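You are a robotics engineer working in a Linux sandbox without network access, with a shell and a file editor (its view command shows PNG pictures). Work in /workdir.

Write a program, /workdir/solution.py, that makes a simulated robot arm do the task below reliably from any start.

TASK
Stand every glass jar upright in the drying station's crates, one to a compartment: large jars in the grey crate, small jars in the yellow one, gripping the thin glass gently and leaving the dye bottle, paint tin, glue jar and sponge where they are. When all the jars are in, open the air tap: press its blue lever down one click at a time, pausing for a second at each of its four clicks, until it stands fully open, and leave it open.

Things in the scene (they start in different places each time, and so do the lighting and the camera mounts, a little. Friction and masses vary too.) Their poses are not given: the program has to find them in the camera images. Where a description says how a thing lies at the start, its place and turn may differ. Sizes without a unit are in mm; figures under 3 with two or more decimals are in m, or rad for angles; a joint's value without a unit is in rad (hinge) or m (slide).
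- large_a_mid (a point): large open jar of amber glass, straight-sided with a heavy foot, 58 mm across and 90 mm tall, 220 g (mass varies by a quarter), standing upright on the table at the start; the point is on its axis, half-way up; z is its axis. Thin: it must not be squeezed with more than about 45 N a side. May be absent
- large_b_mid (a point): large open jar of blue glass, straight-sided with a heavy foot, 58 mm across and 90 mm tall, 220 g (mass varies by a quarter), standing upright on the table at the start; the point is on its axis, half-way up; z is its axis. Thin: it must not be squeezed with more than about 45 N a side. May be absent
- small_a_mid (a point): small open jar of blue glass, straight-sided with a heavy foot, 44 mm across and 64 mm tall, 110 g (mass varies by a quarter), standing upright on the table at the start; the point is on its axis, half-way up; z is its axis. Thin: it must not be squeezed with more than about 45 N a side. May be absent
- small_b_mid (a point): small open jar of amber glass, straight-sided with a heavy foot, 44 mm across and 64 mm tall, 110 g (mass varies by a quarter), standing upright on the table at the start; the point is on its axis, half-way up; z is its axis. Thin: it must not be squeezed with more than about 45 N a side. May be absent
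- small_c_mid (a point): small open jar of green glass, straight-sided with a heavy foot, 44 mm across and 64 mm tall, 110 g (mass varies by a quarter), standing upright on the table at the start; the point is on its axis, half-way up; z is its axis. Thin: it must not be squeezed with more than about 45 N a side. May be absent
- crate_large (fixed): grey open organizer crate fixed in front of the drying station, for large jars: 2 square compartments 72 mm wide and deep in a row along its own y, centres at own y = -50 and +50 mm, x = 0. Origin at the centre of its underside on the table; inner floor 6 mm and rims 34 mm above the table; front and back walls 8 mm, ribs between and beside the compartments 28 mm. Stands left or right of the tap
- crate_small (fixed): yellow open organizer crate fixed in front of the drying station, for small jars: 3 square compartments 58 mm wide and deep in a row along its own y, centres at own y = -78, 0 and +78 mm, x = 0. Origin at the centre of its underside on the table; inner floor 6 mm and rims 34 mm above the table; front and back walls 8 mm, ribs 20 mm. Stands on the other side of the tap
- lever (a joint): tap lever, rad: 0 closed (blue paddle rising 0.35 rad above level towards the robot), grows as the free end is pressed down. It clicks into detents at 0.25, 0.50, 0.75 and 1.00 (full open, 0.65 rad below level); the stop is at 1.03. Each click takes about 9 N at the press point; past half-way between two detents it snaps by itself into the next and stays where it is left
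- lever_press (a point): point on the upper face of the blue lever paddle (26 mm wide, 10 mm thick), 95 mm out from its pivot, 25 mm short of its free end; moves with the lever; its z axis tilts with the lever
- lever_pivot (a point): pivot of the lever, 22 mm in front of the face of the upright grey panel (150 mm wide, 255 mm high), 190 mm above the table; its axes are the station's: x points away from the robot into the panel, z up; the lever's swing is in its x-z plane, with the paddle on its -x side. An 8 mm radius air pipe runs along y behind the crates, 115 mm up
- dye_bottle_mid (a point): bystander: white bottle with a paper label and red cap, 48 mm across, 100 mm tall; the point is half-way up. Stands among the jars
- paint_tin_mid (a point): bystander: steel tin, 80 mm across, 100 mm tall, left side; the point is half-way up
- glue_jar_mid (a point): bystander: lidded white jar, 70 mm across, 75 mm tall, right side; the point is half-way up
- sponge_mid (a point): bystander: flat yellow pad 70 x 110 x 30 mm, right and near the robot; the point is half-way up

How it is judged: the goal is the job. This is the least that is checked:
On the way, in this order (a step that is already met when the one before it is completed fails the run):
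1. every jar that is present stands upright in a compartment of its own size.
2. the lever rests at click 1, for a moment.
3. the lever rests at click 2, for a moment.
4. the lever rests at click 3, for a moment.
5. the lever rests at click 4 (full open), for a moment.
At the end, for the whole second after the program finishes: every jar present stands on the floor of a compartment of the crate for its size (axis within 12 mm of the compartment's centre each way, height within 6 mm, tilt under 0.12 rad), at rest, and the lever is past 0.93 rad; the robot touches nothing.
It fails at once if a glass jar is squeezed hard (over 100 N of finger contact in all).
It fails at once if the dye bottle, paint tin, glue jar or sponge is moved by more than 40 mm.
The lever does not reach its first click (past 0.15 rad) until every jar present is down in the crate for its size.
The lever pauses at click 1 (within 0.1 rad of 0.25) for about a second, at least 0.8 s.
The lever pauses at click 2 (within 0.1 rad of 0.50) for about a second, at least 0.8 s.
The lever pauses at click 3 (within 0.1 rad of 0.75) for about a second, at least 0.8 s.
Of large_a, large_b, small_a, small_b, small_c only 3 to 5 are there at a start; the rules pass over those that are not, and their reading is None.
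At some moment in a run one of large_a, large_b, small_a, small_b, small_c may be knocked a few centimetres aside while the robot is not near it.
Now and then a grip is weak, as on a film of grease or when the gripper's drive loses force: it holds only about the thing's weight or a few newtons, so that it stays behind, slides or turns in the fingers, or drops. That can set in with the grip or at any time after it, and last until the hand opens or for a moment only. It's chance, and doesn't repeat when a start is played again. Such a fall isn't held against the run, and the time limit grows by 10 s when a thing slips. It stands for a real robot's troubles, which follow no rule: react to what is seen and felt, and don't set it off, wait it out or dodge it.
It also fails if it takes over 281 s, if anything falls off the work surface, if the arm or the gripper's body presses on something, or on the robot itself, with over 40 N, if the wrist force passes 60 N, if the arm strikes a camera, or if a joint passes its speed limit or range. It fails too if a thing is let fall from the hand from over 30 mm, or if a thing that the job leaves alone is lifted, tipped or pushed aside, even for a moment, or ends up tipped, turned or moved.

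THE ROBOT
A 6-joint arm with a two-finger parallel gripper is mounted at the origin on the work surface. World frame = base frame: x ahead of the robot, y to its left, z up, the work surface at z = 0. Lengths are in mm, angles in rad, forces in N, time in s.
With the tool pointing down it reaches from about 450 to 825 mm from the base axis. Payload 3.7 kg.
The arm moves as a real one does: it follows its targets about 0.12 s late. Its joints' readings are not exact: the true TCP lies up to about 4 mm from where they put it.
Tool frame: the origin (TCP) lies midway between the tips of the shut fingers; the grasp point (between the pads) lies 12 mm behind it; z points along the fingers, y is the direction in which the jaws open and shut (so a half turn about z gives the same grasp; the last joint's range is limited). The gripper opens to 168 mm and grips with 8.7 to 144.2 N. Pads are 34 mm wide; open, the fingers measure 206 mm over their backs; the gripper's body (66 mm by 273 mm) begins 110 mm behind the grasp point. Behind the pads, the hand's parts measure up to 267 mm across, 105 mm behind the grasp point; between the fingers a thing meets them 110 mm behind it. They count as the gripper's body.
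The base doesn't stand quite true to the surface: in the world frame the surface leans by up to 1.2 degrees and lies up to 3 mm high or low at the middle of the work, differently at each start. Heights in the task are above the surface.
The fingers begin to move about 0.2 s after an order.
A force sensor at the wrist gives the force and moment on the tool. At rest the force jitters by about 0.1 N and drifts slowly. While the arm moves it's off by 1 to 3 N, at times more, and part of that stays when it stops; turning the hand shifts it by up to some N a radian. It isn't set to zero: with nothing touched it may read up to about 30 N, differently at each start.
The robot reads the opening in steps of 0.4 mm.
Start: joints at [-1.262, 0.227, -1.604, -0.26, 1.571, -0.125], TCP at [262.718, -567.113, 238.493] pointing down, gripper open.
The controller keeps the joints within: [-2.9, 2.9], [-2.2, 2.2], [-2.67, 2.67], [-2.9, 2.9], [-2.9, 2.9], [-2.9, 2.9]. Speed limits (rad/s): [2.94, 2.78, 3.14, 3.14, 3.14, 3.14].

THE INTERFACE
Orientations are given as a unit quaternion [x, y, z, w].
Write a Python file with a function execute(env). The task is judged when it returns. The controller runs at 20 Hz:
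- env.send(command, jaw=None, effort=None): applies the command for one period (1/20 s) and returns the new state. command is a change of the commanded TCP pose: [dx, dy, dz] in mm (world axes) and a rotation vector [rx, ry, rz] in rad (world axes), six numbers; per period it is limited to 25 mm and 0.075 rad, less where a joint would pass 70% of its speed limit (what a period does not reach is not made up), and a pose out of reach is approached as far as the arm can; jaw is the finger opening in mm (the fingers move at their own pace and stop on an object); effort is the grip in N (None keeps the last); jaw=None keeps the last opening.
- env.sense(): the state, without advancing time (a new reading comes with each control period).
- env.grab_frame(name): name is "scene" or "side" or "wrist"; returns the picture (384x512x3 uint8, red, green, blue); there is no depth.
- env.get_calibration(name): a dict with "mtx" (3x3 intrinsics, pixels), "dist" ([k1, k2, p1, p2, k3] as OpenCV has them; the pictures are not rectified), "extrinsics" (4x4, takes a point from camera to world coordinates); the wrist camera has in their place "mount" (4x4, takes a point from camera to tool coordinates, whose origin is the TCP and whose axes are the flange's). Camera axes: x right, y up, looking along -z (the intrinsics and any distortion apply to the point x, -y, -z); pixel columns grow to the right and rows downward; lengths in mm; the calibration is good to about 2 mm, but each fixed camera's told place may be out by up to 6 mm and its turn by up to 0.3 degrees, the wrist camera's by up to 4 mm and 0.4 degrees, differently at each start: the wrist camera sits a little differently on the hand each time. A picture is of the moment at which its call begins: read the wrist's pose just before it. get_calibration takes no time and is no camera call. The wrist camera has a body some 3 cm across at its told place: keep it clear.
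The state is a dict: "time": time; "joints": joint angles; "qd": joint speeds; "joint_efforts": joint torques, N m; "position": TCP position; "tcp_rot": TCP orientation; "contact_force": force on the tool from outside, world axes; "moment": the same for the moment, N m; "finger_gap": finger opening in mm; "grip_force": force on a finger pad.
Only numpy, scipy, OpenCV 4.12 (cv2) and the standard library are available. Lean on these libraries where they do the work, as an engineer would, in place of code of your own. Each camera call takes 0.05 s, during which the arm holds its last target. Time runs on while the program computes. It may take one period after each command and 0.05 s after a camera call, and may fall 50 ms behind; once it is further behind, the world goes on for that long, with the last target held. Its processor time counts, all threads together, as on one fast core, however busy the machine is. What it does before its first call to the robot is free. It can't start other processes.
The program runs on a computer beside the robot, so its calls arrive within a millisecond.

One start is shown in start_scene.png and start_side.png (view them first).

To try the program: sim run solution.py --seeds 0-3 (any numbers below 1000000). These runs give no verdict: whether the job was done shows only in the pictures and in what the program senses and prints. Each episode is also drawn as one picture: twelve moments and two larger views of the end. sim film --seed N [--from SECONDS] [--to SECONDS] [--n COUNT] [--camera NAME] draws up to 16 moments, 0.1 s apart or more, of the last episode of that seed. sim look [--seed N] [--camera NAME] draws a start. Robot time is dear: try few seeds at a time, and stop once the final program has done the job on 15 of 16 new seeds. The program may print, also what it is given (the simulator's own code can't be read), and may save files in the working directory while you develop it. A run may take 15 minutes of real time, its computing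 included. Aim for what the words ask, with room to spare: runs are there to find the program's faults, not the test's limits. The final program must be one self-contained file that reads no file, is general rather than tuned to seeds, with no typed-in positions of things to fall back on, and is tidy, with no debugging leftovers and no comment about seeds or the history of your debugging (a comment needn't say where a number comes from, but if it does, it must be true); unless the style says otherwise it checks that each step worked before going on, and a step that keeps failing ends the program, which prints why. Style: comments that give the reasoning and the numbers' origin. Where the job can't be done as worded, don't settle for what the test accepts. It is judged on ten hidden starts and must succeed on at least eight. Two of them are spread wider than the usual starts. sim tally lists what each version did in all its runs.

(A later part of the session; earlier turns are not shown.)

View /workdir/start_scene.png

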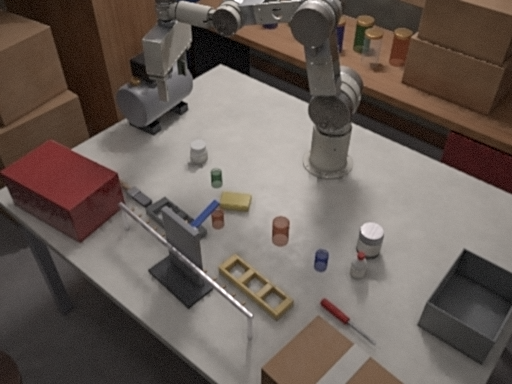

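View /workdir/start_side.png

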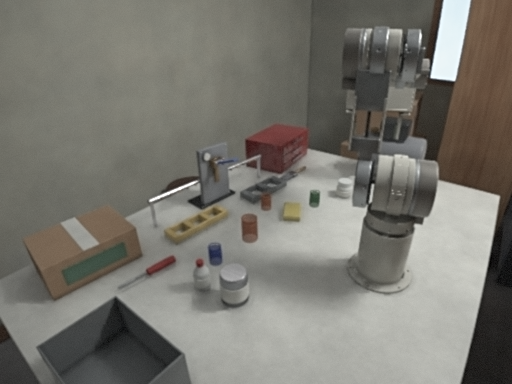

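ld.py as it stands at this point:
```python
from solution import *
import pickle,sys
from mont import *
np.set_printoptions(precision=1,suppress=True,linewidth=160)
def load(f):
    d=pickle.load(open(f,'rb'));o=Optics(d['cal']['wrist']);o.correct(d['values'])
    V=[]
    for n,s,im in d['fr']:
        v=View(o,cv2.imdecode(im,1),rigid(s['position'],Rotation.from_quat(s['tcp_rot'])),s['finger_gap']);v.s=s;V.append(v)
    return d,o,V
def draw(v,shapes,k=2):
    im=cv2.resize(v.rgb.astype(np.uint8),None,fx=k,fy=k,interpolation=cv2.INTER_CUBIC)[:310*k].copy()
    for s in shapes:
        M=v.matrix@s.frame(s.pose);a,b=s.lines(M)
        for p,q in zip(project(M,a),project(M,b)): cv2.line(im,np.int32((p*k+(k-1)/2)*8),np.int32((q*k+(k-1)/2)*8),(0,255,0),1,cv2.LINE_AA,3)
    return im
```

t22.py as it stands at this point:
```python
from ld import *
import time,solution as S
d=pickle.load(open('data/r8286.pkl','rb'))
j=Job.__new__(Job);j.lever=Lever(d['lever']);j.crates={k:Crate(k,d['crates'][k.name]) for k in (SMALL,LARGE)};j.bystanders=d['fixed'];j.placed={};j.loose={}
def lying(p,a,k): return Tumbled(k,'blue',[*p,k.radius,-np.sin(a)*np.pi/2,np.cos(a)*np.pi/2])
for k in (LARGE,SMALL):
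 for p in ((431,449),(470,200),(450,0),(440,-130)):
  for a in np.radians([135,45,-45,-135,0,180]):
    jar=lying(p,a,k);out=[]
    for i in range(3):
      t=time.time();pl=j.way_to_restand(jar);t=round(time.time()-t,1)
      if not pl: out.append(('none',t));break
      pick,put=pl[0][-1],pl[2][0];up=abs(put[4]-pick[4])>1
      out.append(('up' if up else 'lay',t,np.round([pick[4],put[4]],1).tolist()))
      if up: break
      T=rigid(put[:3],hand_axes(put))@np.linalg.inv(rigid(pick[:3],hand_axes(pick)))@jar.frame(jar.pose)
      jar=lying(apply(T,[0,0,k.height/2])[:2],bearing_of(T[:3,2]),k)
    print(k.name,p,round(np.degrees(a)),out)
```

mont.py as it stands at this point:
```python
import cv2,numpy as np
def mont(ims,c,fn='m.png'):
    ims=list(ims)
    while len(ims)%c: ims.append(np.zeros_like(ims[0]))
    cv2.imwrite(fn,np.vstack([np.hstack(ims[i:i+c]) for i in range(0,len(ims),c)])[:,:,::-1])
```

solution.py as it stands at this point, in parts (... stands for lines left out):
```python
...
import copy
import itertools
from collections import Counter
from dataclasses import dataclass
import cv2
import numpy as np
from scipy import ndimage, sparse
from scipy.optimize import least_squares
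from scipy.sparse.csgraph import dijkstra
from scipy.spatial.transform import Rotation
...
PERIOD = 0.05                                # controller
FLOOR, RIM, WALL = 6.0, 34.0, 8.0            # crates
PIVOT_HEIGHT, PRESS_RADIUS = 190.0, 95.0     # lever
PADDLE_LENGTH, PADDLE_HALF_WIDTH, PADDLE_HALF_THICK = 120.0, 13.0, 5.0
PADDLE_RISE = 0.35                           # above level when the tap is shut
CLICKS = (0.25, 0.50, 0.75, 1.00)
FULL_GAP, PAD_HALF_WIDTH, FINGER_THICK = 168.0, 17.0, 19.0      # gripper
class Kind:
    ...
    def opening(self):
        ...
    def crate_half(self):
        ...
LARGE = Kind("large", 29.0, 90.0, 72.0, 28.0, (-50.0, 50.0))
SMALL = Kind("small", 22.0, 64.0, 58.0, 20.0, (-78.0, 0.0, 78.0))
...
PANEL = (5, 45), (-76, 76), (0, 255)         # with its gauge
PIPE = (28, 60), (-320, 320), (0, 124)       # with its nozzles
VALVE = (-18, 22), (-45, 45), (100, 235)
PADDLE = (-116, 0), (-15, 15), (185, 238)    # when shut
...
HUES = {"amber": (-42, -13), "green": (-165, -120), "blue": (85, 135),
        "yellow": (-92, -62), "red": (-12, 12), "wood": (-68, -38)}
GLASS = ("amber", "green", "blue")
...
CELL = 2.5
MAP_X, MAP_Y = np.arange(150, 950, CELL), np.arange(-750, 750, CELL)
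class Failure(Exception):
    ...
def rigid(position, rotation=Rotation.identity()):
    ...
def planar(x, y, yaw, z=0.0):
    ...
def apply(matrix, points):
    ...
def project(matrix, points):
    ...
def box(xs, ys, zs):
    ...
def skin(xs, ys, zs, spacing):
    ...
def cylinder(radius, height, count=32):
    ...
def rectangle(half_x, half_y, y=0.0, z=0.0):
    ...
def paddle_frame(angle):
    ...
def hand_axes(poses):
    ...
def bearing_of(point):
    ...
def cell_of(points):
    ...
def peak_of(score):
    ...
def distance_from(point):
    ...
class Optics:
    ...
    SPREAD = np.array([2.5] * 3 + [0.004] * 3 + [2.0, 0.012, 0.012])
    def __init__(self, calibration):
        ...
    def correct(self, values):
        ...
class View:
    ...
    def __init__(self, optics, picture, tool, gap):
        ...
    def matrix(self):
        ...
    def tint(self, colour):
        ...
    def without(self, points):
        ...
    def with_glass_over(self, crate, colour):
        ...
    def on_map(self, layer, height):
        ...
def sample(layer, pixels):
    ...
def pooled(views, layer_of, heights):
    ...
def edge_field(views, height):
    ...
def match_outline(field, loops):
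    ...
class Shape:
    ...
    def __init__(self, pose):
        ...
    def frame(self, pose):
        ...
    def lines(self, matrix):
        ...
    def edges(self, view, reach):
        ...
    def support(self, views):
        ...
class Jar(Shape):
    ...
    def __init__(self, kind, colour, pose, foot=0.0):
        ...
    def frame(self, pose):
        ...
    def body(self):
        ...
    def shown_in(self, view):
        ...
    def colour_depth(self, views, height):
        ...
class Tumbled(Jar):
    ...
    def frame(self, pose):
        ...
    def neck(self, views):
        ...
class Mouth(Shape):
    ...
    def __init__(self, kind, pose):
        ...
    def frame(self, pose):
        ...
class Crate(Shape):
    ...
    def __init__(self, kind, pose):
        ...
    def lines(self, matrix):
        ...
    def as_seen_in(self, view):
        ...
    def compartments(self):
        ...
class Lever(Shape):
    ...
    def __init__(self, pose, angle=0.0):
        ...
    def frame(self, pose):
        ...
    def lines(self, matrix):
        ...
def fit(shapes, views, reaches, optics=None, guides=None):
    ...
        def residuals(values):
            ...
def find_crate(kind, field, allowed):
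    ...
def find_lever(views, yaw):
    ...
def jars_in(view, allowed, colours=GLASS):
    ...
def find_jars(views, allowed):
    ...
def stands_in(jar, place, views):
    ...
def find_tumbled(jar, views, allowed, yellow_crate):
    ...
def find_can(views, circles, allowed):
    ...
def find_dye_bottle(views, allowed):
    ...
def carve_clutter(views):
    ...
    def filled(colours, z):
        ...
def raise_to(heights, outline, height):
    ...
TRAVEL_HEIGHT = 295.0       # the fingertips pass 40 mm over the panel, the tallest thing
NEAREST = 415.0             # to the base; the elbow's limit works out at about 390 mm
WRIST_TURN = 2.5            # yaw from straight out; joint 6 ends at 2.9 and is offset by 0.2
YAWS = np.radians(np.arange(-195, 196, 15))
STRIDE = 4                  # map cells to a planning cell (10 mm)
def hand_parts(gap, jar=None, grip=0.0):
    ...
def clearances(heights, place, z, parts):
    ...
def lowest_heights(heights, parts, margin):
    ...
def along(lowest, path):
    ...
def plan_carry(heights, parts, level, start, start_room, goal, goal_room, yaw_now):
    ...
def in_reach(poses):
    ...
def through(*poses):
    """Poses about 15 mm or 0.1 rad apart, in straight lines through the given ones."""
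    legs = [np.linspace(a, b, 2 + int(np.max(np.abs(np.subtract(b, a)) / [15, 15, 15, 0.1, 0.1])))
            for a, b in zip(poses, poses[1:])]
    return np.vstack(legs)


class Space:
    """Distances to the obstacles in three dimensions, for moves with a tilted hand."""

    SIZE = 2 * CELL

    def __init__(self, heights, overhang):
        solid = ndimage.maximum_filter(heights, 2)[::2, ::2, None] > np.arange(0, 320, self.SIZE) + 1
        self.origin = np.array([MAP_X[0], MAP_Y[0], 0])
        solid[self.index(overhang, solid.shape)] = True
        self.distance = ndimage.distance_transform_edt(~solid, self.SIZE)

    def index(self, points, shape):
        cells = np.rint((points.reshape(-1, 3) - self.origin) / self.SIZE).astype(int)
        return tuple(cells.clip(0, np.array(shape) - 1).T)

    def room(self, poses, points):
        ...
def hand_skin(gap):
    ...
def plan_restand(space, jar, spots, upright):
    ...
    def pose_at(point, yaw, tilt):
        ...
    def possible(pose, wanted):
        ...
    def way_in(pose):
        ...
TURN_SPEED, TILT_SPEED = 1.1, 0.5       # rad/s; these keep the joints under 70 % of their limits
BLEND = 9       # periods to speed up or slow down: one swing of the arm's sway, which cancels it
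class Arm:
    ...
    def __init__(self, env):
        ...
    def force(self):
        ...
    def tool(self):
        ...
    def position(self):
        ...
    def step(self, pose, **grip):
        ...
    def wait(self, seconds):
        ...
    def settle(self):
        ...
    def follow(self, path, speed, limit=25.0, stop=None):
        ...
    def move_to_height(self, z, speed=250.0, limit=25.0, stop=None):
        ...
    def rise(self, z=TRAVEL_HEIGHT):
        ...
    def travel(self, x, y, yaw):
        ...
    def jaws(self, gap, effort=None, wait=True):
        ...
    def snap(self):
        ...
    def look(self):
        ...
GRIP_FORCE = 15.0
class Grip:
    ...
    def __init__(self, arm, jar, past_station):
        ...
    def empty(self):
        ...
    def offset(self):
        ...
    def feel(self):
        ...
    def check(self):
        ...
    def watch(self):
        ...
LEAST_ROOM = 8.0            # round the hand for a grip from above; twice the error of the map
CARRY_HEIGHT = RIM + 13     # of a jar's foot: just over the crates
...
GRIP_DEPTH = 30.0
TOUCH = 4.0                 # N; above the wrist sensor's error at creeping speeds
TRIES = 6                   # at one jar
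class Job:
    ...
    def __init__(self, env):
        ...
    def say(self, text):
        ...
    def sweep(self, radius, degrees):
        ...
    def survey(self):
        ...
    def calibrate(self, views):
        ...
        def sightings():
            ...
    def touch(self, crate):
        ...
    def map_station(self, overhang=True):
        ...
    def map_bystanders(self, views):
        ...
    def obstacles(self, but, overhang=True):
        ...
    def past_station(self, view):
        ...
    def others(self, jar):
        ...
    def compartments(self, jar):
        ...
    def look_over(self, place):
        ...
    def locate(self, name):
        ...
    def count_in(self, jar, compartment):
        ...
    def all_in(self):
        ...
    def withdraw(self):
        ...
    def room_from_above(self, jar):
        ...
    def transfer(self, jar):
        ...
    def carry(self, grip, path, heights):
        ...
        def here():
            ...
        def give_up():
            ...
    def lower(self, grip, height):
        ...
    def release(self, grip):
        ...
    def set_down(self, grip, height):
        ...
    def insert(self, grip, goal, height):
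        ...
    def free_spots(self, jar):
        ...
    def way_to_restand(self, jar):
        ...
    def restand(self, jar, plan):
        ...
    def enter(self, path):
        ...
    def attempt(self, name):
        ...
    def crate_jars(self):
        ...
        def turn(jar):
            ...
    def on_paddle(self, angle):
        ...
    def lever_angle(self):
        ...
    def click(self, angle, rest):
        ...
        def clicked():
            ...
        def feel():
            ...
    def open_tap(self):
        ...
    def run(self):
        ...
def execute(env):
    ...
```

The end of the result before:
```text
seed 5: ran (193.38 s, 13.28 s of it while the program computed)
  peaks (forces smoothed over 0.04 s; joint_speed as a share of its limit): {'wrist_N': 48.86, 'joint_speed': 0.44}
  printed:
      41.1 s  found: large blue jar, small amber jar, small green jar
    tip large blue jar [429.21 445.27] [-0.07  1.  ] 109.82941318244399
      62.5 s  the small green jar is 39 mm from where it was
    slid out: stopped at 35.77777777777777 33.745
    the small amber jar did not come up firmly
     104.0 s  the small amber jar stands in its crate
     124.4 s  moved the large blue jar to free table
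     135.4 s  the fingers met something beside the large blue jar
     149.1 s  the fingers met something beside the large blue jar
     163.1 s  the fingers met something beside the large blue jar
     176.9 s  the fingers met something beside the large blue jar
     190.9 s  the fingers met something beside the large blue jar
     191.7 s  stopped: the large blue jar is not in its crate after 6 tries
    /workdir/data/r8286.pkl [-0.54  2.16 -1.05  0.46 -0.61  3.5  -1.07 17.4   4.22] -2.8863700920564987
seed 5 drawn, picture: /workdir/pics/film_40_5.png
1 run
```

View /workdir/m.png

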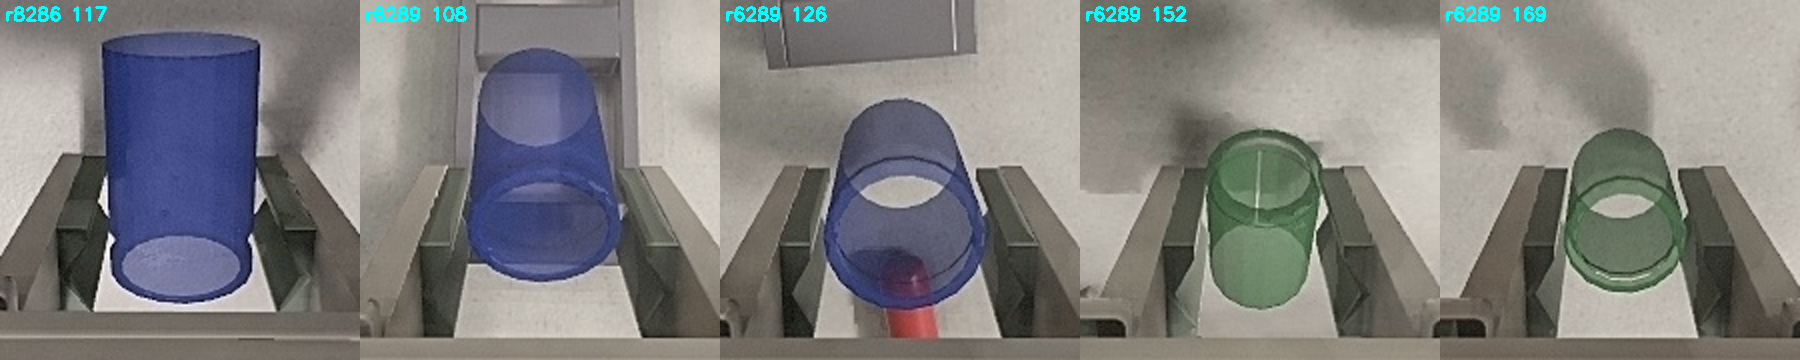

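```bash
cd /workdir && sim film --seed 5 --from 130.5 --to 135 --n 8 --camera side; sim film --seed 5 --from 130.5 --to 135 --n 8 --camera scene; python - <<'E'
from ld import *
d=pickle.load(open('data/r8286.pkl','rb'))
for s in d['log']:
  if 131.5<s['time']<134 and round(s['time']*20)%2==0: print(round(s['time'],1),np.array(s['position']),Rotation.from_quat(s['tcp_rot']).as_euler('ZYX')[:2]*57.3,np.array(s['contact_force']),round(s['finger_gap']))
f=np.array([np.linalg.norm(np.array(s['contact_force'])-d['log'][0]['contact_force']) for s in d['log']]);print([(round(d['log'][i]['time'],1),round(f[i])) for i in np.flatnonzero(f>25)])
E
python - <<'E'
import cv2,glob,os,numpy as np
f=sorted(glob.glob('/workdir/pics/part_*_5.png'),key=os.path.getmtime)[-2:]
cv2.imwrite('/workdir/m.png',cv2.resize(np.vstack([cv2.imread(x) for x in f]),None,fx=1.5,fy=1.5,interpolation=cv2.INTER_CUBIC))
E
```

View /workdir/m.png

```text
picture: /workdir/pics/part_8_5.png
picture: /workdir/pics/part_9_5.png
131.5 [470.9 513.4 299.7] [-28.7   0.6] [ 2.3 -5.9 -1.5] 158
131.6 [456.8 517.4 299.7] [-30.6   0.6] [ 2.6 -6.  -0.9] 143
131.7 [436.2 522.8 300.3] [-33.4   0.7] [ 3.3 -6.9 -1.3] 128
131.8 [410.6 528.4 301.1] [-36.5   0.7] [ 0.8 -5.4 -2.1] 112
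131.9 [387.5 533.1 302.7] [-39.3   0.7] [-1.9 -5.1 -1.3] 97
132.0 [371.3 535.8 303.7] [-41.3   0.8] [-1.1 -6.7 -0.9] 83
132.1 [362.1 536.9 303.8] [-42.5   0.8] [-1.2 -5.5 -0.8] 80
132.2 [360.2 536.8 303.4] [-43.    0.5] [ 0.6 -6.  -1.7] 80
132.3 [361.1 535.7 302.3] [-43.2  -0.2] [ 1.3 -6.6 -2. ] 80
132.4 [361.5 535.6 301.8] [-43.3  -1.6] [ 1.4 -5.6 -0.9] 80
132.5 [361.2 535.9 301.9] [-43.3  -3.5] [ 1.4 -6.2 -1.1] 80
132.6 [360.9 536.1 302. ] [-43.3  -6.1] [ 0.9 -5.7 -1.3] 80
132.7 [360.5 536.4 301.9] [-43.3  -8.8] [ 0.8 -5.2 -1.2] 80
132.8 [360.2 536.6 301.9] [-43.3 -11.6] [ 0.5 -5.7 -1.5] 80
132.9 [360.1 536.6 301.8] [-43.3 -14.5] [ 0.5 -5.9 -1.1] 80
133.0 [360.2 536.6 301.8] [-43.3 -17.3] [ 1.1 -5.8 -1.4] 80
133.1 [360.1 536.6 301.8] [-43.3 -20.1] [ 0.3 -5.4 -1.1] 80
133.2 [360.1 536.6 301.9] [-43.4 -22.9] [ 0.6 -5.2 -1.4] 80
133.3 [360.1 536.7 301.8] [-43.4 -25.8] [ 0.6 -5.8 -1.8] 80
133.4 [360.1 536.7 301.8] [-43.4 -28.6] [ 0.7 -5.7 -1.8] 80
133.5 [360.  536.7 301.8] [-43.5 -31.4] [ 0.6 -5.6 -1.5] 80
133.6 [360.  536.7 301.8] [-43.5 -34.2] [ 0.2 -5.4 -1.4] 80
133.7 [360.  536.7 301.8] [-43.6 -37. ] [-0.1 -5.4 -1.3] 80
133.8 [360.  536.7 301.8] [-43.6 -39.9] [ 0.1 -5.9 -1.8] 80
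133.9 [360.  537.  301.5] [-43.7 -42.6] [-0.1 -6.4 -0.2] 80
[(56.3, 28), (56.3, 41), (135.2, 54), (135.3, 52), (135.3, 45), (135.4, 29), (148.9, 54), (149.0, 51), (149.0, 45), (149.1, 29), (162.9, 49), (162.9, 51), (163.0, 45), (163.0, 26), (176.7, 54), (176.7, 51), (176.8, 45), (176.8, 29), (190.7, 54), (190.7, 52), (190.8, 45), (190.8, 28)]
```

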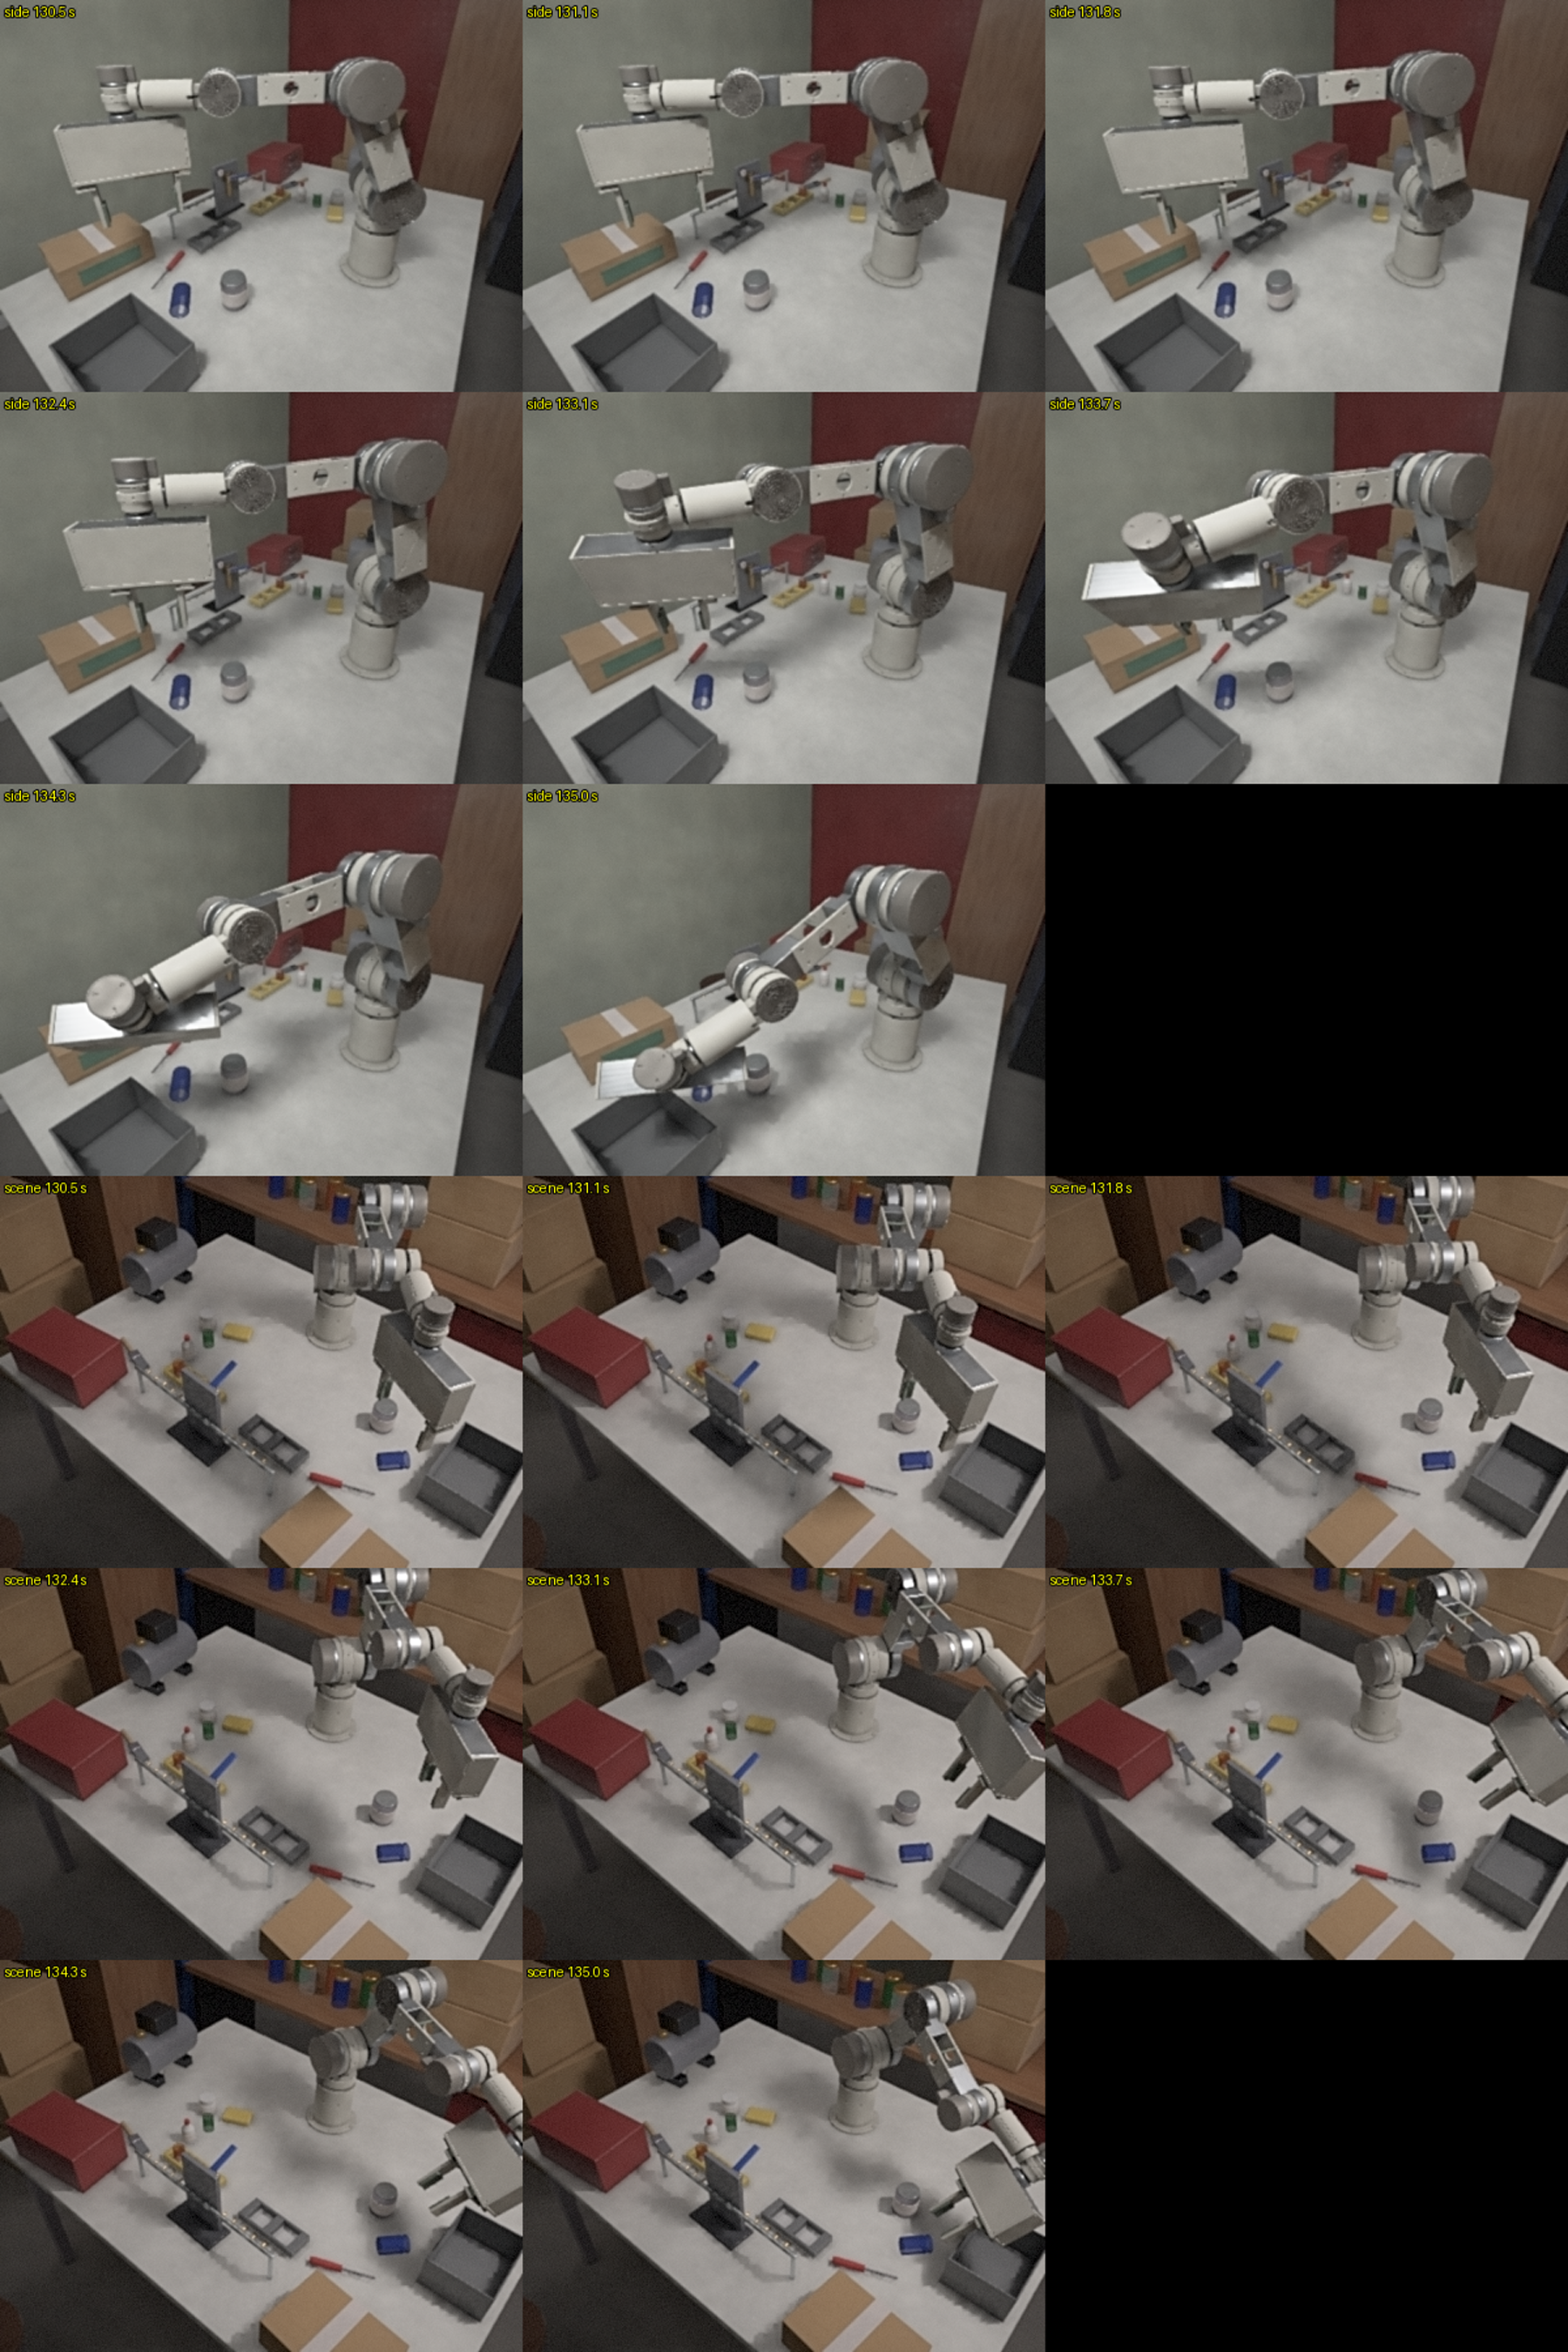

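```bash
cd /workdir && cat > t24.py <<'E'
from ld import *
O=[]
for f in ('r8286','r6289','r7213','r9022'):
  d=pickle.load(open(f'data/{f}.pkl','rb'));o=Optics(d['cal']['wrist']);o.correct(d['values'])
  V=[View(o,cv2.imdecode(im,1),rigid(s['position'],Rotation.from_quat(s['tcp_rot'])),s['finger_gap']) for n,s,im in d['fr'][:17]]
  im=np.dstack([pooled(V[:13],lambda v:v.rgb[...,c].copy(),[100])[0] for c in range(3)]).astype(np.uint8)
  cnt=pooled(V,lambda v:v.clear,[100])[1]
  for th,col in((.5,(0,255,255)),(1.5,(255,0,0)),(2.5,(0,255,0))):
      cv2.drawContours(im,cv2.findContours(np.uint8(cnt>th),cv2.RETR_LIST,1)[0],-1,col,1)
  O.append(cv2.resize(im[::-1,::-1].copy(),None,fx=1.5,fy=1.5))
mont(O,2)
E
python t24.py
```

View /workdir/m.png

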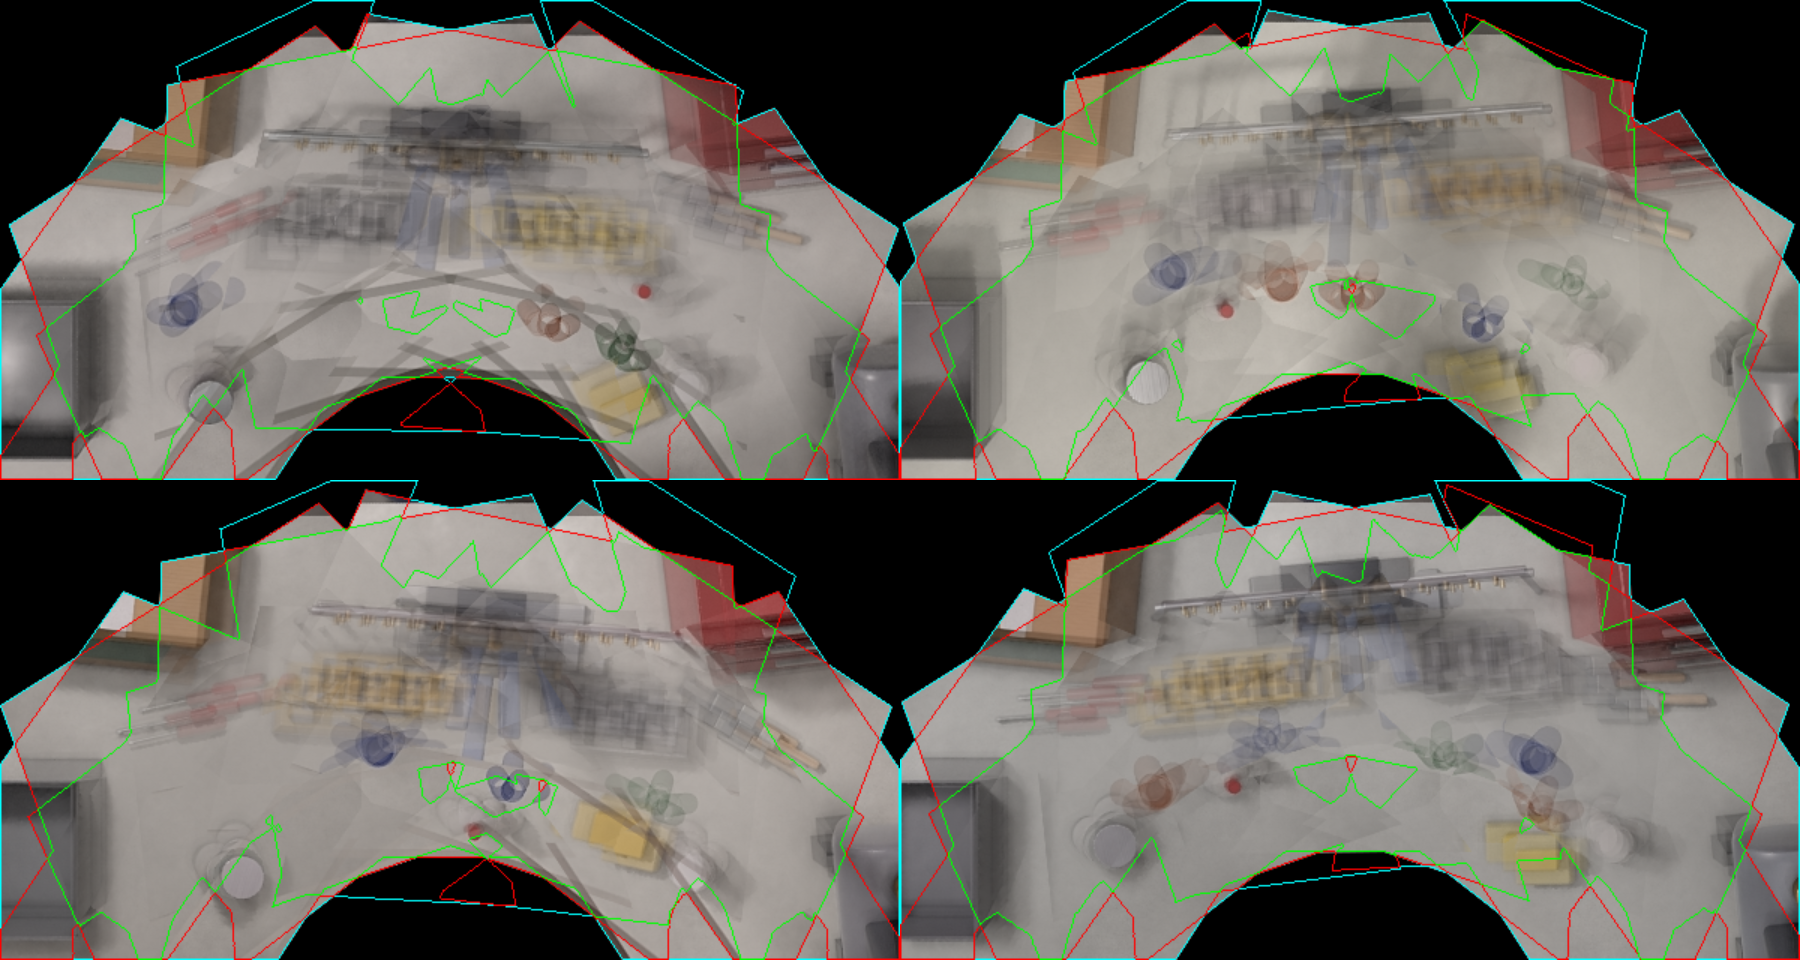

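```bash
cd /workdir && python - <<'E'
s=open('solution.py').read()
def r(a,b):
    global s
    assert s.count(a)==1,(s.count(a),a)
    s=s.replace(a,b)
r('''    SIZE = 2 * CELL

    def __init__(self, heights, overhang):
''','''    SIZE = 2 * CELL
    # The table's sides hold grey clutter that the map misses.  A tilted hand
    # swings low and wide, so it is kept from going low that far out.
    HALF_WIDTH, SIDE_HEIGHT = 600.0, 220

    def __init__(self, heights, overhang):
        heights = np.where(np.abs(MAP_Y) > self.HALF_WIDTH, self.SIDE_HEIGHT, heights)
''')
open('solution.py','w').write(s)
E
OMP_NUM_THREADS=1 python t22.py | grep 431; sim run dev2.py --seeds 5
```

```text
large (431, 449) 135 [('lay', 0.8, [0.0, 0.0]), ('up', 0.7, [-0.8, 0.8])]
large (431, 449) 45 [('lay', 0.6, [0.0, 0.0]), ('lay', 0.6, [0.0, 0.0]), ('up', 0.7, [-0.8, 0.8])]
large (431, 449) -45 [('up', 0.6, [-0.7, 0.9])]
large (431, 449) -135 [('up', 0.6, [0.5, -1.0])]
large (431, 449) 0 [('lay', 0.6, [0.0, 0.0]), ('up', 0.7, [-0.5, 1.0])]
large (431, 449) 180 [('up', 0.6, [0.5, -1.0])]
small (431, 449) 135 [('lay', 0.7, [0.0, 0.0]), ('up', 0.7, [0.7, -0.9])]
small (431, 449) 45 [('lay', 0.6, [0.0, 0.0]), ('lay', 0.6, [0.0, 0.0]), ('up', 0.7, [-0.7, 0.9])]
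small (431, 449) -45 [('up', 0.6, [-0.7, 0.9])]
small (431, 449) -135 [('up', 0.6, [0.5, -1.0])]
small (431, 449) 0 [('lay', 0.6, [0.0, 0.0]), ('up', 0.6, [-0.5, 1.0])]
small (431, 449) 180 [('up', 0.6, [0.5, -1.0])]
seed 5: ran (214.97 s, 9.57 s of it while the program computed)
  peaks (forces smoothed over 0.04 s; joint_speed as a share of its limit): {'wrist_N': 36.02, 'joint_speed': 0.4}
  printed:
      40.9 s  found: large blue jar, small amber jar, small green jar
    tip large blue jar [429.2  445.23] [-0.07  1.  ] 109.82941318244399
      62.2 s  the small green jar is 39 mm from where it was
    slid out: stopped at 35.77777777777777 33.745
    the small amber jar is not seen standing in its compartment
     120.8 s  moved the large blue jar to free table
     150.1 s  moved the large blue jar to free table
     169.1 s  the large blue jar stands in its crate
     195.6 s  moved the small amber jar to free table
     213.1 s  the small amber jar stands in its crate
    /workdir/data/r8286.pkl [-0.59  2.28 -1.06  0.7  -0.55  3.47 -1.1  17.43  4.22] -2.8761875091711673
seed 5 drawn, picture: /workdir/pics/film_41_5.png
1 run
```

```bash
cd /workdir && python - <<'E'
import pickle
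from mont import *
O=[]
d=pickle.load(open('data/r8286.pkl','rb'));last=-9
for n,s,im in d['fr']:
    if s['time']>100 and s['finger_gap']<62:
        if s['time']-last>8:
            O.append(cv2.putText(cv2.resize(cv2.imdecode(im,1)[130:310,170:350],None,fx=2,fy=2,interpolation=cv2.INTER_CUBIC),f"{s['time']:.0f}",(5,20),0,.6,(0,255,255),2))
        last=s['time']
mont(O,5)
E
sim tally | tail -3; grep -n -i "debug\|seed" solution.py; md5sum solution.py; sim run solution.py --seeds 104-107
```

View /workdir/m.png

```text
version 10, solution.py: 4 runs, on seeds 100-103; peak wrist force 61 N, highest fall 14 mm, largest shift of a thing to be left alone 0 mm
version 11, dev2.py: 4 runs, on seeds 5,103; peak wrist force 49 N, highest fall 17 mm, largest shift of a thing to be left alone 20 mm
The program as it stands hasn't run.
41a0df5e4bb7cc2560fa01f150a4e2b8  solution.py
seed 104: ran (144.17 s, 6.12 s of it while the program computed)
  peaks (forces smoothed over 0.04 s; joint_speed as a share of its limit): {'wrist_N': 28.13, 'joint_speed': 0.39}
  printed:
      41.7 s  found: large blue jar, small amber jar, small blue jar
      63.0 s  the small amber jar stands in its crate
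      86.7 s  the small blue jar stands in its crate
      88.4 s  the large blue jar is 48 mm from where it was
     110.1 s  the large blue jar stands in its crate
     129.1 s  lever at click 1
     132.4 s  lever at click 2
     135.4 s  lever at click 3
     138.4 s  lever at click 4
     142.8 s  the tap is fully open (1.00 rad)
seed 105: ran (159.0 s, 6.45 s of it while the program computed)
  peaks (forces smoothed over 0.04 s; joint_speed as a share of its limit): {'wrist_N': 28.25, 'joint_speed': 0.39}
  printed:
      41.4 s  found: small green jar, small blue jar, large blue jar
      43.7 s  the small blue jar is 47 mm from where it was
      67.4 s  the small blue jar stands in its crate
      88.3 s  the large blue jar stands in its crate
      98.7 s  the small green jar did not come up firmly
     123.6 s  the small green jar stands in its crate
     143.8 s  lever at click 1
     147.2 s  lever at click 2
     150.2 s  lever at click 3
     153.2 s  lever at click 4
     157.7 s  the tap is fully open (1.00 rad)
seed 106: ran (148.4 s, 6.15 s of it while the program computed)
  peaks (forces smoothed over 0.04 s; joint_speed as a share of its limit): {'wrist_N': 27.85, 'joint_speed': 0.39}
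  printed:
      41.1 s  found: small amber jar, large amber jar, small blue jar
      51.5 s  the large amber jar did not come up firmly
      54.0 s  the large amber jar is 67 mm from where it was
      70.6 s  the large amber jar stands in its crate
      90.4 s  the small amber jar stands in its crate
     113.2 s  the small blue jar stands in its crate
     133.2 s  lever at click 1
     136.6 s  lever at click 2
     139.6 s  lever at click 3
     142.6 s  lever at click 4
     147.1 s  the tap is fully open (0.99 rad)
seed 107: ran (178.04 s, 6.74 s of it while the program computed)
  peaks (forces smoothed over 0.04 s; joint_speed as a share of its limit): {'wrist_N': 28.25, 'joint_speed': 0.4}
  printed:
      41.5 s  found: large amber jar, small blue jar, small amber jar, small green jar, large blue jar
      60.4 s  the small amber jar stands in its crate
      61.8 s  the large blue jar is 39 mm from where it was
      80.0 s  the small green jar stands in its crate
      99.5 s  the large amber jar stands in its crate
     122.2 s  the large blue jar stands in its crate
     143.2 s  the small blue jar stands in its crate
     162.8 s  lever at click 1
     166.2 s  lever at click 2
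     169.2 s  lever at click 3
     172.2 s  lever at click 4
     176.7 s  the tap is fully open (1.01 rad)
seed 104 drawn, picture: /workdir/pics/film_45_104.png
seed 105 drawn, picture: /workdir/pics/film_45_105.png
seed 106 drawn, picture: /workdir/pics/film_45_106.png
seed 107 drawn, picture: /workdir/pics/film_45_107.png
4 run
```

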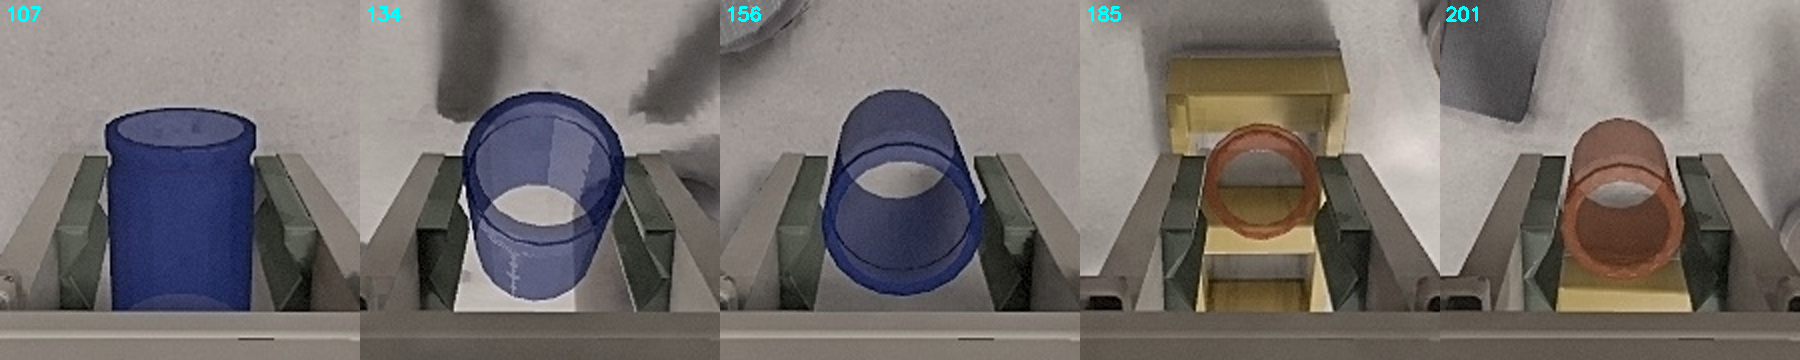

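```bash
cd /workdir && cat > ends.py <<'E'
import sys,glob,os,cv2,numpy as np
O=[]
for s in sys.argv[1:]:
    im=cv2.imread(max(glob.glob(f'pics/film_*_{s}.png'),key=os.path.getmtime))
    first=cv2.resize(im[:225,:300],(600,450),interpolation=cv2.INTER_CUBIC)
    O.append(cv2.putText(np.hstack([first,im[675:1125]]),s,(500,30),0,1,(0,255,255),2))
cv2.imwrite('m.png',np.vstack(O))
E
python ends.py 104 105 106 107; sim film --seed 106 --from 47.5 --to 54.5 --n 16 --camera wrist | sed 's/picture: //' | xargs -I{} cp {} m1.png
```

View /workdir/m.png

View /workdir/m1.png

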